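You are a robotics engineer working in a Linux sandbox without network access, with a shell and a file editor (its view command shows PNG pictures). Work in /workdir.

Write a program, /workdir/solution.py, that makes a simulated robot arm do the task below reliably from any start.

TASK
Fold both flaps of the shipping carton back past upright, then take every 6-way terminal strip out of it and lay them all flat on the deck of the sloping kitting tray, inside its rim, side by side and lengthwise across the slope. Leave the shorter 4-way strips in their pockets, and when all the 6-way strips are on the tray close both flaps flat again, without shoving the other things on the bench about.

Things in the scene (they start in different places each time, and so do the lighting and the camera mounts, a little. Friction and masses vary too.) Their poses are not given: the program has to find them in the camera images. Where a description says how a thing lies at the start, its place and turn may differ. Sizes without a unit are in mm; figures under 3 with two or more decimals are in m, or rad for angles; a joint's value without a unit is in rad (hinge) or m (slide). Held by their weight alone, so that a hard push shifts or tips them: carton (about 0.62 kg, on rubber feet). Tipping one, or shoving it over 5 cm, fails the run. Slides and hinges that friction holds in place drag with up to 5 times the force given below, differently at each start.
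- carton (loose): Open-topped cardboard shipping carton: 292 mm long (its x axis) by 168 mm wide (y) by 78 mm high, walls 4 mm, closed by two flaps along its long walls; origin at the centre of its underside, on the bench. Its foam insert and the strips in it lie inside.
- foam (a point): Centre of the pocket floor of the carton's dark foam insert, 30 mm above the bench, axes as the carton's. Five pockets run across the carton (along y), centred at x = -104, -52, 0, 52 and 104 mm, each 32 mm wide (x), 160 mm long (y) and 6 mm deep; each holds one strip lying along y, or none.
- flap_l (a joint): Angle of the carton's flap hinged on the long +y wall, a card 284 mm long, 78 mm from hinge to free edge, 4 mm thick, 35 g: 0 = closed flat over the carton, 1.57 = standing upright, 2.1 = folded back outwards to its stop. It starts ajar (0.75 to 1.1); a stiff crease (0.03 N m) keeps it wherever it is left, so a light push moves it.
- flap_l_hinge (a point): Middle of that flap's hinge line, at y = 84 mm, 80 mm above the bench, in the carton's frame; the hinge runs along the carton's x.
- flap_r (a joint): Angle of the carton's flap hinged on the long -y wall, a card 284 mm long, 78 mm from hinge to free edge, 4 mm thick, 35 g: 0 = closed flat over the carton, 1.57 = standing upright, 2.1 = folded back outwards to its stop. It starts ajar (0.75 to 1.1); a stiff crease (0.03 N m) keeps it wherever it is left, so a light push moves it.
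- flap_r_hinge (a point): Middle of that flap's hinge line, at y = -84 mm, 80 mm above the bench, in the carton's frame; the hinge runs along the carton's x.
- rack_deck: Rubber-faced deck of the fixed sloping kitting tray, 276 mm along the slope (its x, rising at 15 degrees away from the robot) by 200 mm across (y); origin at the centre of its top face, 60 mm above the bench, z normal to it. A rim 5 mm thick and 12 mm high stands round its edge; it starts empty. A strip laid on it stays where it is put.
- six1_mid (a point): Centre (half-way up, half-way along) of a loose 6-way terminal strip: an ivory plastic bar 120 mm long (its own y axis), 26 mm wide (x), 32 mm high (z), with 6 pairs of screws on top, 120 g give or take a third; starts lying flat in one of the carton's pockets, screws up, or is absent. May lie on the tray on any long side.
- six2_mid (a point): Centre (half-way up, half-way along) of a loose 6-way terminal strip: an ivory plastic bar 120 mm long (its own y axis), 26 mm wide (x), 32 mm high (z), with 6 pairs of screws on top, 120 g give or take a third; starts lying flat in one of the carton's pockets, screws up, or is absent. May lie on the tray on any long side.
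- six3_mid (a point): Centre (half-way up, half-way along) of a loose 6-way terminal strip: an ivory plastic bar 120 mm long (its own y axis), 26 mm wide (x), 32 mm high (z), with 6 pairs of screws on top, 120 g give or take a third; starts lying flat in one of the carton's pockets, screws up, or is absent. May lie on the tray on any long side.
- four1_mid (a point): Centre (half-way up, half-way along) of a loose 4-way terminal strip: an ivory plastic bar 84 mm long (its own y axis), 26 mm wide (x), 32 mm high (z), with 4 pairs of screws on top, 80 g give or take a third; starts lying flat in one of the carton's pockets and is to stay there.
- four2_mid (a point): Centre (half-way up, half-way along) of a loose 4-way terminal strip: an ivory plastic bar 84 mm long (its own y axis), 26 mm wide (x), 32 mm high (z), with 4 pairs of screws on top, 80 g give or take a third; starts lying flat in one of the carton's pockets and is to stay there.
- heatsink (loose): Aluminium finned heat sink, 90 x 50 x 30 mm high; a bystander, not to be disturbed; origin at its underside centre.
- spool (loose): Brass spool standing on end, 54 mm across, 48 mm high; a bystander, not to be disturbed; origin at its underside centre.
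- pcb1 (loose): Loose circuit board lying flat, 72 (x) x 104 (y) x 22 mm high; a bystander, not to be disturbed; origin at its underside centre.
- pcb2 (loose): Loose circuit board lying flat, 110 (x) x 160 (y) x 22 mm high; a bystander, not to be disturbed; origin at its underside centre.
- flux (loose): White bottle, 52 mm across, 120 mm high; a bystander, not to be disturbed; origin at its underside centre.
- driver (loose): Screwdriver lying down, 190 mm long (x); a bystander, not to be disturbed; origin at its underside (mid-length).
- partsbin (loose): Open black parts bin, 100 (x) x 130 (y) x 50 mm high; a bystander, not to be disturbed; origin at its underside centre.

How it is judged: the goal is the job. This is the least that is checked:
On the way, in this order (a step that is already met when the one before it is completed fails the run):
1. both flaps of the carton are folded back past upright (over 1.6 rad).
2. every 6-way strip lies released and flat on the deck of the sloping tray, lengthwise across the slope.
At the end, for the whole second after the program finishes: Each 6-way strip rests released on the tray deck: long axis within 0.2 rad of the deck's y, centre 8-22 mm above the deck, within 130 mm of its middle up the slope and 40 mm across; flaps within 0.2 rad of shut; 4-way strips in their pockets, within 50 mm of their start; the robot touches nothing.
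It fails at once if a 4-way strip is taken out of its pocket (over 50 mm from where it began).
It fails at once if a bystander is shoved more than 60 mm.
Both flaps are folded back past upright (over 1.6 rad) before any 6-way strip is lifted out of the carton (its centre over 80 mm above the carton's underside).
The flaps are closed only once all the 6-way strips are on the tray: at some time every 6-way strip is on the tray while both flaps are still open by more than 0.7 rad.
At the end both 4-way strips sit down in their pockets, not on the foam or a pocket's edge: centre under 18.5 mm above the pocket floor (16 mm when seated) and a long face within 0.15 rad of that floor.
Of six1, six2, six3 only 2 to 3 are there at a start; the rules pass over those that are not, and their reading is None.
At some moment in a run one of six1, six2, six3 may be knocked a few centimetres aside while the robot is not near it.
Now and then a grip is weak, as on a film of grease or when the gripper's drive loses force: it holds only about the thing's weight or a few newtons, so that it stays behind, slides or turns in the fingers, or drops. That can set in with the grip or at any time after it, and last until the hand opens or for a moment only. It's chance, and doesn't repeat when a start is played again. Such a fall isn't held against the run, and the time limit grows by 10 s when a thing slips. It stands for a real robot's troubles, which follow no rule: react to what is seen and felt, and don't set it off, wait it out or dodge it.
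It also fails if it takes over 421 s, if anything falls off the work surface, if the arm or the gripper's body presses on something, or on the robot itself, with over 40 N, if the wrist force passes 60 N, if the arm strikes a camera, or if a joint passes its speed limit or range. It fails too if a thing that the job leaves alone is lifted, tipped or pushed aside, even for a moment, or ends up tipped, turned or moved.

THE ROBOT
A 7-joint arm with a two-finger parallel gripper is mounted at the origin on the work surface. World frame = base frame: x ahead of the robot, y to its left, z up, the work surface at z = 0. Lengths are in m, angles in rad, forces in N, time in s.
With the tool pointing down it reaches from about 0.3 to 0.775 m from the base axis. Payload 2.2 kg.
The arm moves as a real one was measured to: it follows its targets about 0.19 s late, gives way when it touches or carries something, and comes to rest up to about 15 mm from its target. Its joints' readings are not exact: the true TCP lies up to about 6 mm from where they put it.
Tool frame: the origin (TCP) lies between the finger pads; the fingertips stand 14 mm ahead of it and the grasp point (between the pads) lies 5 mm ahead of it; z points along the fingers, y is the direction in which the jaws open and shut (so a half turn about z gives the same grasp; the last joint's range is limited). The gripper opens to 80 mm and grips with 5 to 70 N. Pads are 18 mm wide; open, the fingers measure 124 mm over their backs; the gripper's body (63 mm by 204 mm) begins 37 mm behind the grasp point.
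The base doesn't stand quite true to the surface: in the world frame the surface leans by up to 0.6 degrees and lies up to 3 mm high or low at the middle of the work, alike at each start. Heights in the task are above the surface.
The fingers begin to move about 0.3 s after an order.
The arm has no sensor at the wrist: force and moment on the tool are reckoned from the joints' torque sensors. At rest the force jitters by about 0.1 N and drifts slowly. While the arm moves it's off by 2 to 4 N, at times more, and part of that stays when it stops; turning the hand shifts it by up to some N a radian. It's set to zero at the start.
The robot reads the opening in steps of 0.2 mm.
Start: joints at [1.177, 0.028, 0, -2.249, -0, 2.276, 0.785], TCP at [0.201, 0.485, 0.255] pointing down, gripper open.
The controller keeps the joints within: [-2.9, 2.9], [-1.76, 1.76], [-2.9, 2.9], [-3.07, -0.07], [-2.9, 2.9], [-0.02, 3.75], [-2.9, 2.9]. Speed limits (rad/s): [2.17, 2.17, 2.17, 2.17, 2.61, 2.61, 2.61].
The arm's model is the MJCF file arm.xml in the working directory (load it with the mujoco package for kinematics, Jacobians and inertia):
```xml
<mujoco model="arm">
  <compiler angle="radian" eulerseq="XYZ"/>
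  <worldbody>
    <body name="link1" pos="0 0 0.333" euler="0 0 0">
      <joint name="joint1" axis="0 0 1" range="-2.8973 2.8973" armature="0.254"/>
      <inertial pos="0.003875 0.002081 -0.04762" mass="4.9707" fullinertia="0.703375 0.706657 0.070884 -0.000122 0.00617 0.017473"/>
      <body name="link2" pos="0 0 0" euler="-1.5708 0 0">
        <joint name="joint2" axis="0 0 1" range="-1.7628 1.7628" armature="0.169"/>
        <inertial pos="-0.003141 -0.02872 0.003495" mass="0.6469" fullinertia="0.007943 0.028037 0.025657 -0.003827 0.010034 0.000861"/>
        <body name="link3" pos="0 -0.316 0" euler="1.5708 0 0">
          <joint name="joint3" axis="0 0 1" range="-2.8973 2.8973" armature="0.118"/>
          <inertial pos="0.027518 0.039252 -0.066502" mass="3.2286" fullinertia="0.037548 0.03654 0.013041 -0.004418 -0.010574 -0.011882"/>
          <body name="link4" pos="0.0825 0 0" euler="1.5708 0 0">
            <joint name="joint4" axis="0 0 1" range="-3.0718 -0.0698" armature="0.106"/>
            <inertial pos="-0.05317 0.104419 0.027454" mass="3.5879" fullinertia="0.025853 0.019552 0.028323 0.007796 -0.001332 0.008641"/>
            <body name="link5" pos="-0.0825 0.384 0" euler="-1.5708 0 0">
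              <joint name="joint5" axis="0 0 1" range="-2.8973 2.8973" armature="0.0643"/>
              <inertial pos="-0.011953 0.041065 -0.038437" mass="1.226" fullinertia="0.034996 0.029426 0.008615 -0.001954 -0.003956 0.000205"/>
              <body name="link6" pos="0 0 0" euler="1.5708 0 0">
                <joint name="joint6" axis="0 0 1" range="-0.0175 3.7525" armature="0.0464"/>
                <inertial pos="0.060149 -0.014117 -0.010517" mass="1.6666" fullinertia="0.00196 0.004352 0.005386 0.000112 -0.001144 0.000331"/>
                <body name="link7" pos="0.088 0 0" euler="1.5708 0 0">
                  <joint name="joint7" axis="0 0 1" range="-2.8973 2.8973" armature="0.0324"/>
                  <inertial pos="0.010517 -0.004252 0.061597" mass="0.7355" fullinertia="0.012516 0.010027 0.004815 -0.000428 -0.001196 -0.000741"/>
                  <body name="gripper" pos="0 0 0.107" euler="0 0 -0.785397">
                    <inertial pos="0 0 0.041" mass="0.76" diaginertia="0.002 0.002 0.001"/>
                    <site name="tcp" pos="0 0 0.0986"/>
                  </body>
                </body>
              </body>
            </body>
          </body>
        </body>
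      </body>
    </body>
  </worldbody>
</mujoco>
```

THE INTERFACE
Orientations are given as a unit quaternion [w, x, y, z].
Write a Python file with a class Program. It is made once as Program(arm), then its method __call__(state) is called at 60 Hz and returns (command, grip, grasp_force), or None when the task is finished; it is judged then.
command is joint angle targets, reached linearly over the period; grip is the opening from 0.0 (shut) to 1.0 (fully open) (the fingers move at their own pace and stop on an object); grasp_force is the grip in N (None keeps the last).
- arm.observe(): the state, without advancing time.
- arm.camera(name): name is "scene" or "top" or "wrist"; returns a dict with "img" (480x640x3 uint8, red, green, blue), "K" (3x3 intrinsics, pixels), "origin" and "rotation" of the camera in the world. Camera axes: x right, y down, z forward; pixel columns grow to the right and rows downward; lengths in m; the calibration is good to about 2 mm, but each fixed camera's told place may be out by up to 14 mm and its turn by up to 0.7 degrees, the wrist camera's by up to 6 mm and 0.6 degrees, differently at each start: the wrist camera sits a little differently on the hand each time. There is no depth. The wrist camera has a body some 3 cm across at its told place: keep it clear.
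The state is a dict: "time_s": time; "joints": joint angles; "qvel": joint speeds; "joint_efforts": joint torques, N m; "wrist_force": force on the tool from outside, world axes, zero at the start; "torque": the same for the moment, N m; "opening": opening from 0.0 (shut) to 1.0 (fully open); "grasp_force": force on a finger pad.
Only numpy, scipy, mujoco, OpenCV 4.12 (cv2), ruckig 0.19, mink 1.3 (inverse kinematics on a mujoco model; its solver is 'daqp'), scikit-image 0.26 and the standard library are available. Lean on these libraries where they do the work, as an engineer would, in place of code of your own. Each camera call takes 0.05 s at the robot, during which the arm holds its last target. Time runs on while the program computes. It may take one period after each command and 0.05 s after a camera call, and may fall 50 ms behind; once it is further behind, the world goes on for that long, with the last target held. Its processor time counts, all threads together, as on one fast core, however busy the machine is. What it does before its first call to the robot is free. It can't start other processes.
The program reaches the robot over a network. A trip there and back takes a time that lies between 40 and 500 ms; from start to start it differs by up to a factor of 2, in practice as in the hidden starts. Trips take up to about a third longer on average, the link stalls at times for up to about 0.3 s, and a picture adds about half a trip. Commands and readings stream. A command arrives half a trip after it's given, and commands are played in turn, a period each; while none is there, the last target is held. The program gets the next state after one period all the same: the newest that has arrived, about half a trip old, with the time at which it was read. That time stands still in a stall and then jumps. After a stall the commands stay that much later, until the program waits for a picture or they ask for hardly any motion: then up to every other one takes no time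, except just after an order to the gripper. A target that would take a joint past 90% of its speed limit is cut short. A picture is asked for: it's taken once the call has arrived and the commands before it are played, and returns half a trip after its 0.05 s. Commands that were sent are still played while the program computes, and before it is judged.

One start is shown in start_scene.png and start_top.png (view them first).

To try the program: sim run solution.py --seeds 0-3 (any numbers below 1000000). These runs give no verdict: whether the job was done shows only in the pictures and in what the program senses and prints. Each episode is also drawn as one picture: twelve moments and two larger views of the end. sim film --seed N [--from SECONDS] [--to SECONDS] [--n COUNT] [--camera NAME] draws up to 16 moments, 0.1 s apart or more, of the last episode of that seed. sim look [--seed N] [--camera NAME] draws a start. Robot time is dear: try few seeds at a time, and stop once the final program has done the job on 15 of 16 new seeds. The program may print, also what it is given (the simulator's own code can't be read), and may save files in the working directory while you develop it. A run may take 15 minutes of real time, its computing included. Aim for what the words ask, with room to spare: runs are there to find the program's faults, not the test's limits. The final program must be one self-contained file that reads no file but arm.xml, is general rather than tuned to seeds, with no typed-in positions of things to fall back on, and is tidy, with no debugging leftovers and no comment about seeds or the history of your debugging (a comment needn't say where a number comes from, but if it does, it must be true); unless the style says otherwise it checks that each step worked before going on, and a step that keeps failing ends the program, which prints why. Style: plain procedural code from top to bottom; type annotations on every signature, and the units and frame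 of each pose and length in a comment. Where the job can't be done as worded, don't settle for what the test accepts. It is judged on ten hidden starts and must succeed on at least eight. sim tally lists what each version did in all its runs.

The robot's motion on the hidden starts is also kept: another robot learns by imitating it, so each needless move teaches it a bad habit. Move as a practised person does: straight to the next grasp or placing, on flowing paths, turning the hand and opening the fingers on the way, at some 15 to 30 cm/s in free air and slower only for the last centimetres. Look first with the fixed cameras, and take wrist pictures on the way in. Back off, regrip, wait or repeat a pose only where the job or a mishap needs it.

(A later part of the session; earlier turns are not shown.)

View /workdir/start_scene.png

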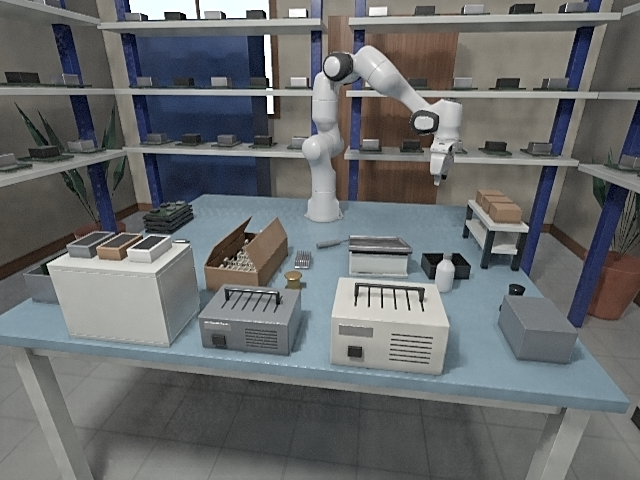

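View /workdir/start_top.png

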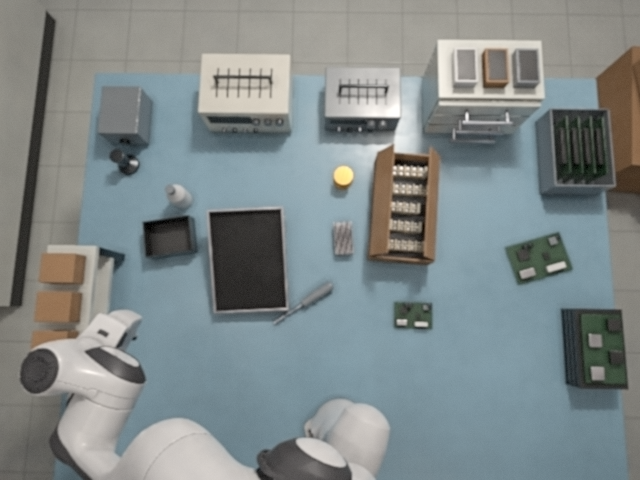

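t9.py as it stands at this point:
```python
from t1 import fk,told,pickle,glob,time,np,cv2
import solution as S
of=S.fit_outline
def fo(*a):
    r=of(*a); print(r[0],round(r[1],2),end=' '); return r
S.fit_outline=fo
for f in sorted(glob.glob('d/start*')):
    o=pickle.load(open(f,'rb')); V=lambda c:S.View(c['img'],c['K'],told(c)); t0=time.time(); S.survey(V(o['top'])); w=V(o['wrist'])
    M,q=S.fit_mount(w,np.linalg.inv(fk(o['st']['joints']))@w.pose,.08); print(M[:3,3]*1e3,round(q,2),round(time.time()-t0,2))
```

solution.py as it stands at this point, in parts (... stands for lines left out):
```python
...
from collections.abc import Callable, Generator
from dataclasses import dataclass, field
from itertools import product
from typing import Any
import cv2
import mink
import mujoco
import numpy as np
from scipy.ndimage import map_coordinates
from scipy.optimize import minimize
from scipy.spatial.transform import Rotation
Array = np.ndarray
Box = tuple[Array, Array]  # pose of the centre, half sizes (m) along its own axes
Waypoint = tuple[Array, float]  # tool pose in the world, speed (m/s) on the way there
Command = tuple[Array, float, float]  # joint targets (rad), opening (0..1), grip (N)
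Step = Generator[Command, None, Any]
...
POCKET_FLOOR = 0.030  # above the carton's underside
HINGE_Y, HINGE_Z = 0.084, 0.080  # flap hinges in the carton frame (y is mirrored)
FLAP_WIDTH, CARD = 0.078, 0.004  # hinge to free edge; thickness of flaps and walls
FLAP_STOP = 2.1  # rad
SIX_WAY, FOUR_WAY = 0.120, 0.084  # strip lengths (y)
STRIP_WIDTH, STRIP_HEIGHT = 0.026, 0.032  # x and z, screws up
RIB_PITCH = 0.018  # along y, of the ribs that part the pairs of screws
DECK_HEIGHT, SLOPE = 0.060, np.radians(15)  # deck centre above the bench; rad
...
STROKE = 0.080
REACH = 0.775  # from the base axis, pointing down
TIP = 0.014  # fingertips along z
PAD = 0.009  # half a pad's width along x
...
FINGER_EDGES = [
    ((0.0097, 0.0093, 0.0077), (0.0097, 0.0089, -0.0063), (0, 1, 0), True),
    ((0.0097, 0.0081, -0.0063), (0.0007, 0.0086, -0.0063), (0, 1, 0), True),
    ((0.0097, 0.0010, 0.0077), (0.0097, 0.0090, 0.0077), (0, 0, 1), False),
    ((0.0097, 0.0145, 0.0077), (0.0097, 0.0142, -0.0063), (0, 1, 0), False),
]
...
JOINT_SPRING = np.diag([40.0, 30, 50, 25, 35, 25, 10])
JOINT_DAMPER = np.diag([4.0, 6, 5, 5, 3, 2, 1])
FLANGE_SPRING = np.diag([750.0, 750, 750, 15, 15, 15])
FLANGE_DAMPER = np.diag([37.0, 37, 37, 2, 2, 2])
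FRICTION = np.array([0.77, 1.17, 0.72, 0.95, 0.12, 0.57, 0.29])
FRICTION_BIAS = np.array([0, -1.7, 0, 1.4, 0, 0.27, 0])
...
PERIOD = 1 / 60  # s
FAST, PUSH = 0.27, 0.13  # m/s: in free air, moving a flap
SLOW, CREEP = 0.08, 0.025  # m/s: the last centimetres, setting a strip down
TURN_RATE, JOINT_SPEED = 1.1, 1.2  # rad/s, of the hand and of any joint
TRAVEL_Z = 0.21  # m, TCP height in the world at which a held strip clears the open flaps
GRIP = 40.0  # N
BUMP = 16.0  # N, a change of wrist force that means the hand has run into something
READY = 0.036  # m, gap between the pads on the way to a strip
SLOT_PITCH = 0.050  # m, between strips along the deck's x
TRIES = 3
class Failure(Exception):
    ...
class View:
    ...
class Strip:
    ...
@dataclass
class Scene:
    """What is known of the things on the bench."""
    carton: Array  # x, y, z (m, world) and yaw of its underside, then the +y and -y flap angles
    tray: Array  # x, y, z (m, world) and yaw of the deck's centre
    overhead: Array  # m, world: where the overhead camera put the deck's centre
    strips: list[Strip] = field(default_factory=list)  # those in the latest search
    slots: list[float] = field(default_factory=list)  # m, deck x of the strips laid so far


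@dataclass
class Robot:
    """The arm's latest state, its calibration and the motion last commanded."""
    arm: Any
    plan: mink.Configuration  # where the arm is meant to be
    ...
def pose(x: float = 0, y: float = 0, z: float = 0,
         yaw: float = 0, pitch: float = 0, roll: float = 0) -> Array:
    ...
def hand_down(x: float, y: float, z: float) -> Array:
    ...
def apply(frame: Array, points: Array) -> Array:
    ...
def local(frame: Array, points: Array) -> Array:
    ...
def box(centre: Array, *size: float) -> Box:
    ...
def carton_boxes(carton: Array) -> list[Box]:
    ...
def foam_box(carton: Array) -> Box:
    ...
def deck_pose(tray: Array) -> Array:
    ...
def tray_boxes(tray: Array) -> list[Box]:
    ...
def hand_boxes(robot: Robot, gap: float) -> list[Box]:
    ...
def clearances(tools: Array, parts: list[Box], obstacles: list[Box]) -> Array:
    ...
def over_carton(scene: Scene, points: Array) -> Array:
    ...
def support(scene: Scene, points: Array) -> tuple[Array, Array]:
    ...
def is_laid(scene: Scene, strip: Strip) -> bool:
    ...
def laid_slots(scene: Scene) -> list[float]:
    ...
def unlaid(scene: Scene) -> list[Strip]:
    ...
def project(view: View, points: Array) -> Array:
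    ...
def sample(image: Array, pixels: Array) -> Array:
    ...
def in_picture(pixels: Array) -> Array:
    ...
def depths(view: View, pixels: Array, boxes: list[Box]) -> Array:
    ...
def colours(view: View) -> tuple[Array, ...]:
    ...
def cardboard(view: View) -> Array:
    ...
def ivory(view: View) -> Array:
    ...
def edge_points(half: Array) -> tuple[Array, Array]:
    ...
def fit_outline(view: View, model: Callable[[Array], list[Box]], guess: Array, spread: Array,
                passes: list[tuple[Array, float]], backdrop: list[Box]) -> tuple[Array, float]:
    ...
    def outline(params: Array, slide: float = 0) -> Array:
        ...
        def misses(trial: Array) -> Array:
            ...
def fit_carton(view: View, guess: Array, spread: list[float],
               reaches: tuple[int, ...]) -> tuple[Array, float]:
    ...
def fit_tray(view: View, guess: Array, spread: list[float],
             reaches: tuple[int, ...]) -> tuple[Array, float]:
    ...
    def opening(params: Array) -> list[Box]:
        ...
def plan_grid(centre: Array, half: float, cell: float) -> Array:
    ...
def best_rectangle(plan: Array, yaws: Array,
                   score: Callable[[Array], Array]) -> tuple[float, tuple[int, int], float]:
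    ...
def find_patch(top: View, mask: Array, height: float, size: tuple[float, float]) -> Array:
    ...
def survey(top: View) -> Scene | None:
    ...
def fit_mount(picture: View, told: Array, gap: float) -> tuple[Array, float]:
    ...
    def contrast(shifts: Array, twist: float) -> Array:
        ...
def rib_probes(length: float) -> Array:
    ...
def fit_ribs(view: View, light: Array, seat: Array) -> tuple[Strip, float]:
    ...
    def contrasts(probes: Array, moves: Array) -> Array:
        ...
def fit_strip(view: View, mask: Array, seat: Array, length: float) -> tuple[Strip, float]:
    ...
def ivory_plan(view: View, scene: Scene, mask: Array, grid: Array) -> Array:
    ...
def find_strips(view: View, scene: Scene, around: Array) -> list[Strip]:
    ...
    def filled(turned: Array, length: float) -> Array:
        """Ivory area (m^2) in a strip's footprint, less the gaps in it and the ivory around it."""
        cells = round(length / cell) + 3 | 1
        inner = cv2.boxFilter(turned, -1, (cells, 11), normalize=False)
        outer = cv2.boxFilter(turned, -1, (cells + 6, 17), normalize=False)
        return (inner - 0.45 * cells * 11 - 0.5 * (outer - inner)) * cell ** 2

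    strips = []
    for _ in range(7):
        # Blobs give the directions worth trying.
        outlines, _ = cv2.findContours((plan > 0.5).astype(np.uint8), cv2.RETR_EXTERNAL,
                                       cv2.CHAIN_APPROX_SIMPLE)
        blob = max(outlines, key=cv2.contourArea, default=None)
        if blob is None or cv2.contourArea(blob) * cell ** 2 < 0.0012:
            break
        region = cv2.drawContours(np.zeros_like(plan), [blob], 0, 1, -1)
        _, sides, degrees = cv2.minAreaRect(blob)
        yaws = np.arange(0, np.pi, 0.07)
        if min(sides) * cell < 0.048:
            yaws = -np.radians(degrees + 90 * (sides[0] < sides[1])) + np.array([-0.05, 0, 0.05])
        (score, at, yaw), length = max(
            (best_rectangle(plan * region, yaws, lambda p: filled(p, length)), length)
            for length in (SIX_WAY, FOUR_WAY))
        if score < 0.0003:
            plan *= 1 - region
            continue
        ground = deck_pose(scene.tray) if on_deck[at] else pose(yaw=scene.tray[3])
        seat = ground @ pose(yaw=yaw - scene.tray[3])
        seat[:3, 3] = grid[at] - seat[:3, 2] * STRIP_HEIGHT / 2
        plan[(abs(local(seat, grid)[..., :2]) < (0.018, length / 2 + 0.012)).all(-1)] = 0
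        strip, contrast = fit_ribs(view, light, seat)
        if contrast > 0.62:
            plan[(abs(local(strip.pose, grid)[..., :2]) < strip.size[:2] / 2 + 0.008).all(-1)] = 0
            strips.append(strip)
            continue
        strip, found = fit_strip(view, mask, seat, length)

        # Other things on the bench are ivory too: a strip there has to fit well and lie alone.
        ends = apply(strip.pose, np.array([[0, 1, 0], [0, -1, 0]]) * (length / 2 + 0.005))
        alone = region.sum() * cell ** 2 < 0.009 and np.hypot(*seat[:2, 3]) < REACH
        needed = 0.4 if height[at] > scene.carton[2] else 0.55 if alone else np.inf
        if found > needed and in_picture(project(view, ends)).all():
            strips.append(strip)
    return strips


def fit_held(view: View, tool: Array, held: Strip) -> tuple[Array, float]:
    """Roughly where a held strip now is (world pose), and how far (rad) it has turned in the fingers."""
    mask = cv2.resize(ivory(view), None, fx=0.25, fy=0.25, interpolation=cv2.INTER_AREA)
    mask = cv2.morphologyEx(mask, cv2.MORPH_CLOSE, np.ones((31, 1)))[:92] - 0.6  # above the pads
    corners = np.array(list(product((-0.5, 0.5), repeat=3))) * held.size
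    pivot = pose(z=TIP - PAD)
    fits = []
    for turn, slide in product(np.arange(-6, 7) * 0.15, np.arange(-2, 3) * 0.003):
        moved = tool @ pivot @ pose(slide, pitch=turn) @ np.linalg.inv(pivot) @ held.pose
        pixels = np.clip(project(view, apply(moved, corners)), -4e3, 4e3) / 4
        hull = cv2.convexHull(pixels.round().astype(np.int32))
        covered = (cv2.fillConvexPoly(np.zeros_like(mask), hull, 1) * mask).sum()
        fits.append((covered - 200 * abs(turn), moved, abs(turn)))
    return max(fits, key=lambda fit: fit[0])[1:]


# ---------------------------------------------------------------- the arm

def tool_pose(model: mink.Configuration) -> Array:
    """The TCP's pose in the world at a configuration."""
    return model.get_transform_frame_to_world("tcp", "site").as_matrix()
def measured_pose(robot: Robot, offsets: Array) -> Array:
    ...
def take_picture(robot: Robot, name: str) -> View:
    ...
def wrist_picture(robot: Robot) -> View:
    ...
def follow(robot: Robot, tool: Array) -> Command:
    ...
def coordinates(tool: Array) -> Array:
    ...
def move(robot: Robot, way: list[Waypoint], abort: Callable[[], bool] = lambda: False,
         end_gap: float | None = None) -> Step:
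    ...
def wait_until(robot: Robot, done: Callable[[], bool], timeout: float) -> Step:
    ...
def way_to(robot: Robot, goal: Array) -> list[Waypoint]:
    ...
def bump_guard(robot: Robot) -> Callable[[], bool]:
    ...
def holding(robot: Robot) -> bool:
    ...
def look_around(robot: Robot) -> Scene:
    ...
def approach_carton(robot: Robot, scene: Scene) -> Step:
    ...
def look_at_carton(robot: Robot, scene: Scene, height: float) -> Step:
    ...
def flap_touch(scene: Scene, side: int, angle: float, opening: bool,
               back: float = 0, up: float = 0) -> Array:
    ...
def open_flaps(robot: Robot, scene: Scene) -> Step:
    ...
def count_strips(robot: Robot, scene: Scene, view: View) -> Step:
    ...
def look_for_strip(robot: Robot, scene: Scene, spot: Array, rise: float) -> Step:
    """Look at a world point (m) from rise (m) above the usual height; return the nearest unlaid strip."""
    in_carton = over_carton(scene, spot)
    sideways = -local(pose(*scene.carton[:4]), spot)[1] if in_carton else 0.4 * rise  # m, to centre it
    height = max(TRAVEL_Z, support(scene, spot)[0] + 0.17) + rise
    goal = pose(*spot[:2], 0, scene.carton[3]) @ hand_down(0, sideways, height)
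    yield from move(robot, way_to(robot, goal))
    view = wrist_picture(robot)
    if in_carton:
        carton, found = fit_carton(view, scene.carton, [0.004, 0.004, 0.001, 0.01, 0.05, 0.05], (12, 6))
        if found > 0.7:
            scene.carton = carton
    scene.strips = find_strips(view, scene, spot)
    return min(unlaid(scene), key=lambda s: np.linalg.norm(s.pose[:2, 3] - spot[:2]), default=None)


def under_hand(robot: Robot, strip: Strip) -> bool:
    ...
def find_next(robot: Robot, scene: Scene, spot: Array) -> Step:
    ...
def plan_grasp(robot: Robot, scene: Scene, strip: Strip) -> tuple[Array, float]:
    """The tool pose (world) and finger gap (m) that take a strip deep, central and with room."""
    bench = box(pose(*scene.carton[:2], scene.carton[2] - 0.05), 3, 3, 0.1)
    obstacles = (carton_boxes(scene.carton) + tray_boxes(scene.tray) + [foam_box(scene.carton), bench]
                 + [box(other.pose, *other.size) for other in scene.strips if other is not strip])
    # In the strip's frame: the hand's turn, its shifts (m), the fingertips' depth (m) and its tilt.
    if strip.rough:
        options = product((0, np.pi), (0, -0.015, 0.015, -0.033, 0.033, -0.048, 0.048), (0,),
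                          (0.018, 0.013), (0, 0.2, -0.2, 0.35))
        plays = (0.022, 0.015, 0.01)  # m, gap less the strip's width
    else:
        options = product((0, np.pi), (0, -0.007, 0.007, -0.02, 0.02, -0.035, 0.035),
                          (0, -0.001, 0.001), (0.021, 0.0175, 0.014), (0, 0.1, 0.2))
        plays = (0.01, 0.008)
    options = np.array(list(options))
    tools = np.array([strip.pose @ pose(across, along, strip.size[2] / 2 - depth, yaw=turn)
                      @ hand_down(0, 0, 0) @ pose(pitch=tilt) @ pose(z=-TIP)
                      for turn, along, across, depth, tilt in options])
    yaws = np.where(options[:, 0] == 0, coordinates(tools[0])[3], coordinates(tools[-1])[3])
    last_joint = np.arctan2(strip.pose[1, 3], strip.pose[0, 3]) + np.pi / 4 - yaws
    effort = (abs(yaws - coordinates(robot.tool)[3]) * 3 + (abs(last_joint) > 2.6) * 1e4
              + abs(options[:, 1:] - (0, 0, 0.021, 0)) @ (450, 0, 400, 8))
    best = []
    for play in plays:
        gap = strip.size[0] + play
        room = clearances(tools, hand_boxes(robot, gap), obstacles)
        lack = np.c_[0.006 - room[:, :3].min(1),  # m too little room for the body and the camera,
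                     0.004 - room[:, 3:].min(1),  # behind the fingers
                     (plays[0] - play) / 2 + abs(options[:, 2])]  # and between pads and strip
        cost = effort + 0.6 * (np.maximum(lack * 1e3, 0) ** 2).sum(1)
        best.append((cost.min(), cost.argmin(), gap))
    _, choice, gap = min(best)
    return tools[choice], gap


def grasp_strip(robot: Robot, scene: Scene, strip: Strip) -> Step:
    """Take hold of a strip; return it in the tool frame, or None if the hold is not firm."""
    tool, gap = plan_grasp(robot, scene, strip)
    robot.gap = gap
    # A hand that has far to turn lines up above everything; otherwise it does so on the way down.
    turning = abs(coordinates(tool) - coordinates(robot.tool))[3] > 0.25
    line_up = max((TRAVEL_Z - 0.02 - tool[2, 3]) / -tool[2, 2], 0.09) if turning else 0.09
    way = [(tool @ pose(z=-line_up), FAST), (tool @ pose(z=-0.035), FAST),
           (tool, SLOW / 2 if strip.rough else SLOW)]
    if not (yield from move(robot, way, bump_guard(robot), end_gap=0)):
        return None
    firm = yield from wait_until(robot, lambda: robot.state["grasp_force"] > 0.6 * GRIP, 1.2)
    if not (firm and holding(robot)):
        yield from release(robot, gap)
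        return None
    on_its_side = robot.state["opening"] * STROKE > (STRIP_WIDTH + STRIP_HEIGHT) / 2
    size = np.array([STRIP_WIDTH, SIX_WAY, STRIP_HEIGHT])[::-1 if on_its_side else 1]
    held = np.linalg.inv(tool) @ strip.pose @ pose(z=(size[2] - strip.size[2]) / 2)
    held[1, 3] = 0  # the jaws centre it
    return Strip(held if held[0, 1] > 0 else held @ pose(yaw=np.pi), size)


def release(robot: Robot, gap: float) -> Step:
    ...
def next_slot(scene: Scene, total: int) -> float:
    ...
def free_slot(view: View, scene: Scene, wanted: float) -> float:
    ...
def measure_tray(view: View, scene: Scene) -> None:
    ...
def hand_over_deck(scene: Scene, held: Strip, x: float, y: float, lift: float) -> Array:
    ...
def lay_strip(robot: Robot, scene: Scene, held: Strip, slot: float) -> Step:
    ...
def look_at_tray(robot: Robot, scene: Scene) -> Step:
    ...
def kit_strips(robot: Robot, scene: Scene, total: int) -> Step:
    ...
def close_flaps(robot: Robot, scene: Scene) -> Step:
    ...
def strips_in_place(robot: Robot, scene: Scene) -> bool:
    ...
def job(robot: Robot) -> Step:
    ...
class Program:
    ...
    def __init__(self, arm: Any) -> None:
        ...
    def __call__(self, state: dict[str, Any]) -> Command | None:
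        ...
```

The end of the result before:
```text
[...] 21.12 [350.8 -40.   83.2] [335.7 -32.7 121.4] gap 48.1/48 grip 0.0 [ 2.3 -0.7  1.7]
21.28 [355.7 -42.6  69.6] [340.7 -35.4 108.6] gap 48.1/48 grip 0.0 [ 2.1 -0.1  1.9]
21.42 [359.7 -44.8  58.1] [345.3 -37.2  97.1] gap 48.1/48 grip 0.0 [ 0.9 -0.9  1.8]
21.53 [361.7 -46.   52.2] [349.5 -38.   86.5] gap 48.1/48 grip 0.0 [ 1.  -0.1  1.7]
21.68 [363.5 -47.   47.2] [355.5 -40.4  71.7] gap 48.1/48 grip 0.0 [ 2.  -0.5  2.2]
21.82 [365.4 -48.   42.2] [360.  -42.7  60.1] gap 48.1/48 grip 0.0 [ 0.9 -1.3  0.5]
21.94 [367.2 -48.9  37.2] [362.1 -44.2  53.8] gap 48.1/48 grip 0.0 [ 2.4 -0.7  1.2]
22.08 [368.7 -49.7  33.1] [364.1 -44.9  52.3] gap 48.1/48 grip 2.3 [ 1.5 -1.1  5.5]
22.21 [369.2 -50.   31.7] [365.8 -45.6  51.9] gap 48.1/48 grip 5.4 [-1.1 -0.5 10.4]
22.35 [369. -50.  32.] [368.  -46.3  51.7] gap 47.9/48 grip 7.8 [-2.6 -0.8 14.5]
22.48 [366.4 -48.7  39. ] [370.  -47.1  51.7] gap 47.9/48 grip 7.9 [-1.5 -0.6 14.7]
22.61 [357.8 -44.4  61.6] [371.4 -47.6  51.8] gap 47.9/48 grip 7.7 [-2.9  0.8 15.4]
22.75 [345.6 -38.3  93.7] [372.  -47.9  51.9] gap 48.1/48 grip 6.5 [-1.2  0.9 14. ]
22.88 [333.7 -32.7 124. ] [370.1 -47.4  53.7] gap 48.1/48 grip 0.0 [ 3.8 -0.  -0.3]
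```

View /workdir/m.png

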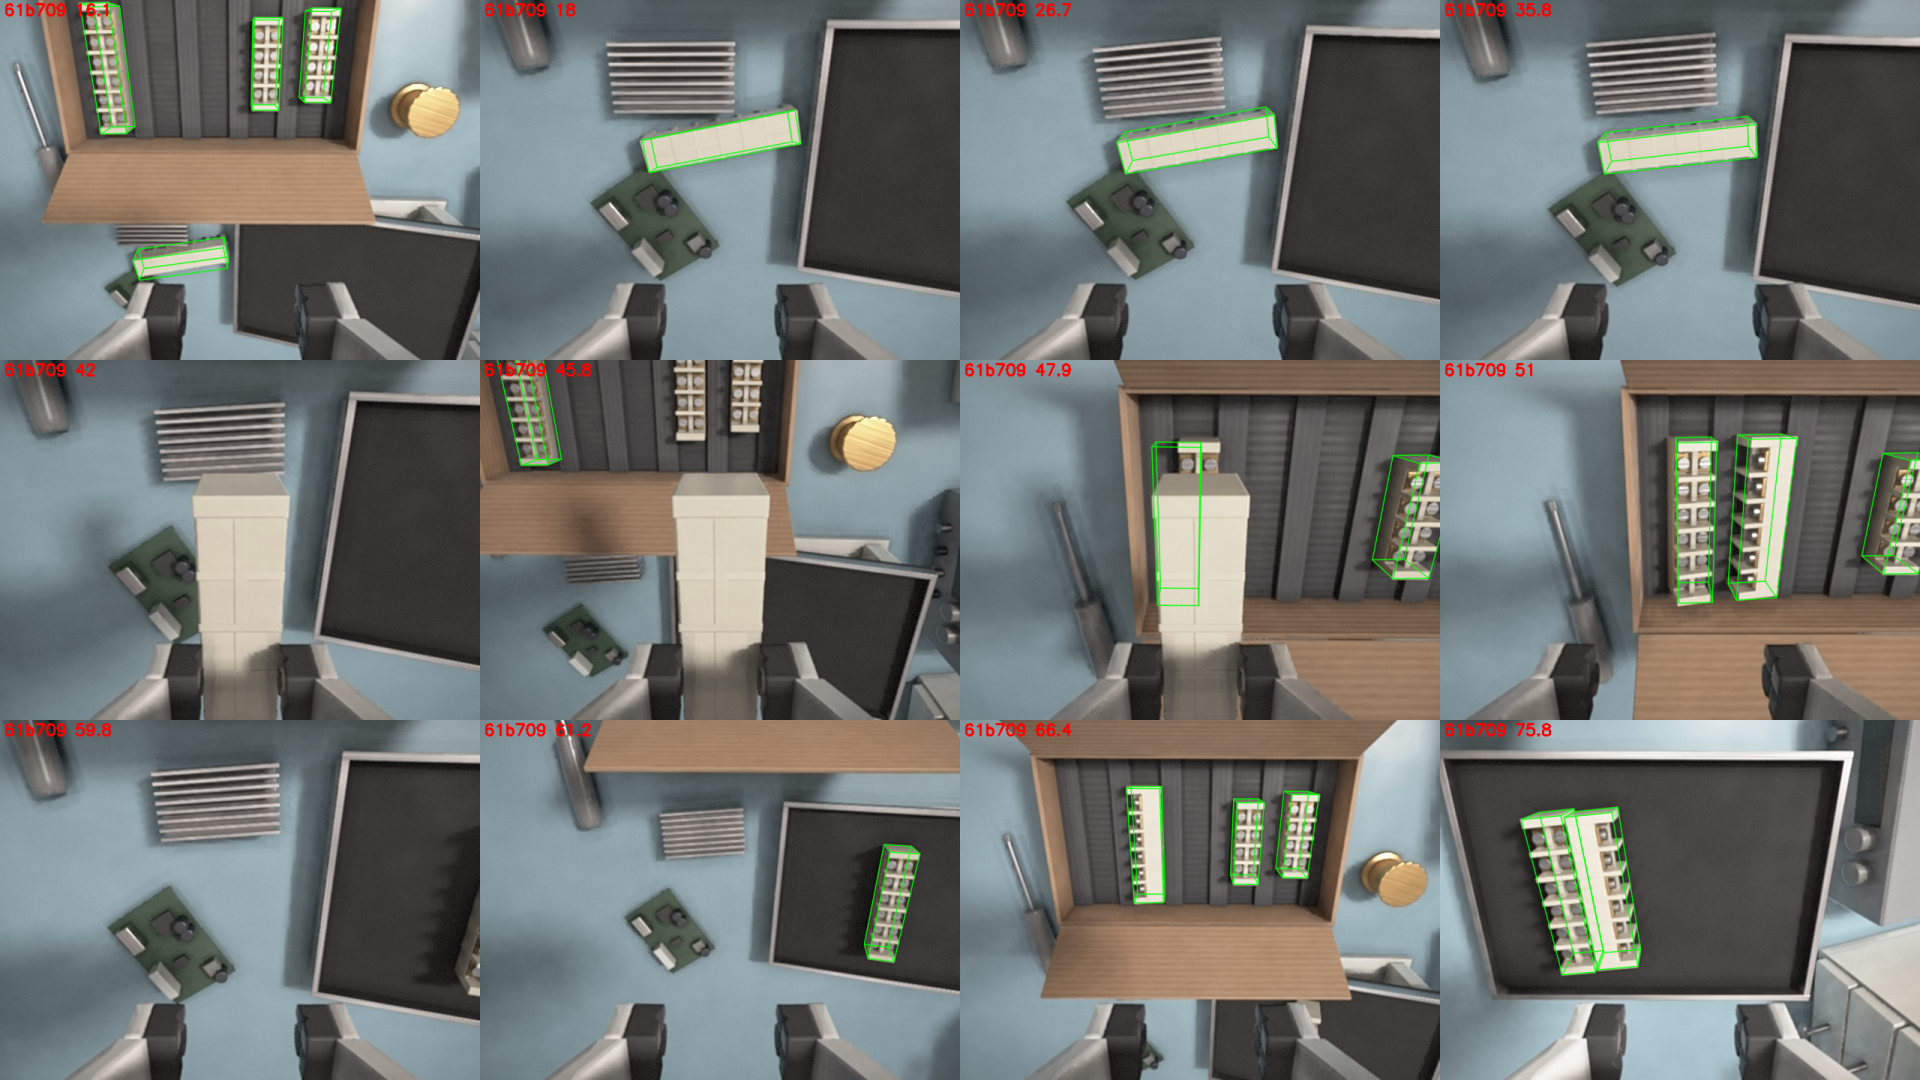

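```bash
cd /workdir && cp solution.py v40.py && python - <<'E'
s=open('solution.py').read()
def rep(a,b):
    global s
    assert s.count(a)==1,a
    s=s.replace(a,b)
rep('''        strip, contrast = fit_ribs(view, light, seat)
        if contrast > 0.62:
            plan[(abs(local(strip.pose, grid)[..., :2]) < strip.size[:2] / 2 + 0.008).all(-1)] = 0
            strips.append(strip)
            continue
        strip, found = fit_strip(view, mask, seat, length)

        # Other things on the bench are ivory too: a strip there has to fit well and lie alone.
        ends = apply(strip.pose, np.array([[0, 1, 0], [0, -1, 0]]) * (length / 2 + 0.005))
        alone = region.sum() * cell ** 2 < 0.009 and np.hypot(*seat[:2, 3]) < REACH
        needed = 0.4 if height[at] > scene.carton[2] else 0.55 if alone else np.inf
        if found > needed and in_picture(project(view, ends)).all():
            strips.append(strip)
    return strips
''','''        strip, contrast = fit_ribs(view, light, seat)
        in_carton = over_carton(scene, seat[:3, 3])
        if contrast > 0.62 and (in_carton or strip.size[1] == SIX_WAY):
            plan[(abs(local(strip.pose, grid)[..., :2]) < strip.size[:2] / 2 + 0.008).all(-1)] = 0
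            strips.append(strip)
            continue

        # Other things on the bench are ivory too: a strip there has to lie alone and fit well.
        on_bench = not (in_carton or on_deck[at])
        if on_bench and (region.sum() * cell ** 2 > 0.009 or np.hypot(*seat[:2, 3]) > REACH):
            continue
        # Only 6-way strips leave the carton; one that seems short may overhang at either end.
        shifts = (0,)  # m along the strip
        if length == FOUR_WAY and not in_carton:
            length, shifts = SIX_WAY, (-RIB_PITCH, RIB_PITCH)
        strip, found = max((fit_strip(view, mask, seat @ pose(y=shift), length) for shift in shifts),
                           key=lambda fit: fit[1])
        ends = apply(strip.pose, np.array([[0, 1, 0], [0, -1, 0]]) * (length / 2 + 0.005))
        if found > (0.55 if on_bench else 0.4) and in_picture(project(view, ends)).all():
            strips.append(strip)
    return strips


def find_clutter(view: View, scene: Scene, strip: Strip) -> list[Box]:
    """Posts (world) where something other than the blue bench shows beside a fallen strip."""
    cell, height = 0.006, 0.04  # m
    beside = np.mgrid[-0.051:0.052:cell, -0.06:0.061:cell, 0:1].reshape(3, -1).T  # m, strip frame
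    points = apply(strip.pose, beside[abs(beside[:, 0]) > 0.02])
    pixels = project(view, points)
    r, _, b = colours(view)
    hidden = np.isfinite(depths(view, pixels, view.hand + [box(strip.pose, *strip.size + 0.006)]))
    taken = ((sample(b / r, pixels) < 1.08) & ~hidden.any(0)
             & (support(scene, points)[0] == scene.carton[2]))
    turn = np.arctan2(strip.pose[1, 0], strip.pose[0, 0])
    return [box(pose(x, y, scene.carton[2] + height / 2, turn), cell, cell, height)
            for x, y, _ in points[taken]]
''')
rep('''    slots: list[float] = field(default_factory=list)  # m, deck x of the strips laid so far
''','''    clutter: list[Box] = field(default_factory=list)  # on the bench, beside the strip last sought
    slots: list[float] = field(default_factory=list)  # m, deck x of the strips laid so far
''')
rep('''    return min(unlaid(scene), key=lambda s: np.linalg.norm(s.pose[:2, 3] - spot[:2]), default=None)
''','''    strip = min(unlaid(scene), key=lambda s: np.linalg.norm(s.pose[:2, 3] - spot[:2]), default=None)
    scene.clutter = [] if strip is None else find_clutter(view, scene, strip)
    return strip
''')
rep('''                 + [box(other.pose, *other.size) for other in scene.strips if other is not strip])''',
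'''                 + [box(other.pose, *other.size) for other in scene.strips if other is not strip]
                 + scene.clutter)''')
rep('''    if not (yield from move(robot, way, bump_guard(robot), end_gap=0)):
        return None
''','''    yield from move(robot, way, bump_guard(robot), end_gap=0)
    if robot.gap > 0:  # stopped by a bump before the fingers were ordered shut
        return None
''')
open('solution.py','w').write(s)
E
cat replay.py; cat > t9.py <<'E'
import sys,time,numpy as np,cv2,solution as S,rec,viz,mink,mujoco
L=[]
for a in sys.argv[1:]:
    f,*ts=a.split(','); ev=[e for e in rec.load(f)['ev'] if e[0]=='strips']
    for t in ts:
        d=min(ev,key=lambda e:abs(e[1]-float(t)))[2]; v=S.View(**d[0]); im=v.img.copy(); sc=S.Scene(d[1],d[2],0)
        t0=time.process_time(); sc.strips=S.find_strips(v,sc,d[3]); t1=time.process_time()
        viz.wire(im,v,[S.box(s.pose,*s.size) for s in sc.strips],(0,255,0))
        u=S.unlaid(sc)
        if u:
            st=min(u,key=lambda s:np.linalg.norm(s.pose[:2,3]-d[3][:2])); sc.clutter=S.find_clutter(v,sc,st)
            for c,h in sc.clutter: cv2.circle(im,S.project(v,np.r_[c[:2,3],st.pose[2,3]]).astype(int).tolist(),2,(255,0,0),-1)
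            P=S.Program(None); R=P.robot; R.mount=S.pose(.06,0,-.06); R.tool=S.pose(*d[3][:2],0,d[1][3])@S.hand_down(0,0,.21)
            t2=time.process_time(); T,g=S.plan_grasp(R,sc,st); print(t,len(sc.clutter),'%.2f %.2f'%(t1-t0,time.process_time()-t2),(np.linalg.inv(st.pose)@T@S.pose(z=S.TIP))[:3,3].round(3),g)
            viz.wire(im,v,[S.box(T@S.pose(0,sd*(g+.015)/2,.012),.018,.015,.004) for sd in(1,-1)],(255,255,0))
        L.append(im)
n=4 if len(L)>9 else 3; L+=[L[0]*0]*(-len(L)%n)
M=np.vstack([np.hstack(L[i:i+n]) for i in range(0,len(L),n)]); cv2.imwrite('m.png',cv2.resize(M,None,fx=3/n,fy=3/n,interpolation=cv2.INTER_AREA)[...,::-1])
E
OMP_NUM_THREADS=1 python t9.py 5b142f,18.3,35.6,37.2,38.8,46.6 61b709,18,26.7,35.8,67.9
```

View /workdir/m.png

```text
import sys,glob,pickle,time,numpy as np,solution as S,rec
orb,of=S.fit_ribs,S.fit_strip; Q={}
def fr(*a): r=orb(*a); Q[id(r[0])]='r%.2f'%r[1]; Q['l']=r[1]; return r
def fs(*a): r=of(*a); Q[id(r[0])]='**G%.2f/%.2f'%(r[1],Q['l']); return r
S.fit_ribs,S.fit_strip=fr,fs
for f in sorted(glob.glob('d/run_*')) if len(sys.argv)<2 else sys.argv[1:]:
    print(f)
    for k,t,d in rec.load(f)['ev']:
        if k!='strips': continue
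        sc=S.Scene(d[1],d[2],0); out=[]; t0=time.time()
        for s in S.find_strips(S.View(**d[0]),sc,d[3]):
            on=S.support(sc,s.pose[:3,3])[1]; L=np.linalg.inv(S.deck_pose(sc.tray) if on else S.pose(*sc.carton[:4]))@s.pose
            out.append('%s%d%s(%.1f %.0f %.0f|%.2f)%s'%('T' if on else 'C',6 if s.size[1]>.1 else 4,'' if s.size[0]<.03 else 's',*(L[:3,3]*1e3),np.arctan(L[0,1]/L[1,1]),Q[id(s)]))
        print('%.1f %.2f'%(t,time.time()-t0),' '.join(sorted(out)))
18.3 42 0.08 0.21 [ 0.    -0.007 -0.005] 0.036
35.6 0 0.24 0.02 [-0.    -0.015 -0.005] 0.054
37.2 23 0.25 0.05 [ 0.    -0.033 -0.005] 0.054
38.8 17 0.27 0.05 [-0.    -0.033  0.003] 0.048
18 80 0.07 0.12 [-0.    -0.048 -0.002] 0.036
26.7 87 0.08 0.12 [ 0.    -0.048 -0.002] 0.048
35.8 76 0.08 0.11 [ 0.     0.048 -0.002] 0.048
67.9 0 0.21 0.02 [ 0.    -0.    -0.005] 0.054
```

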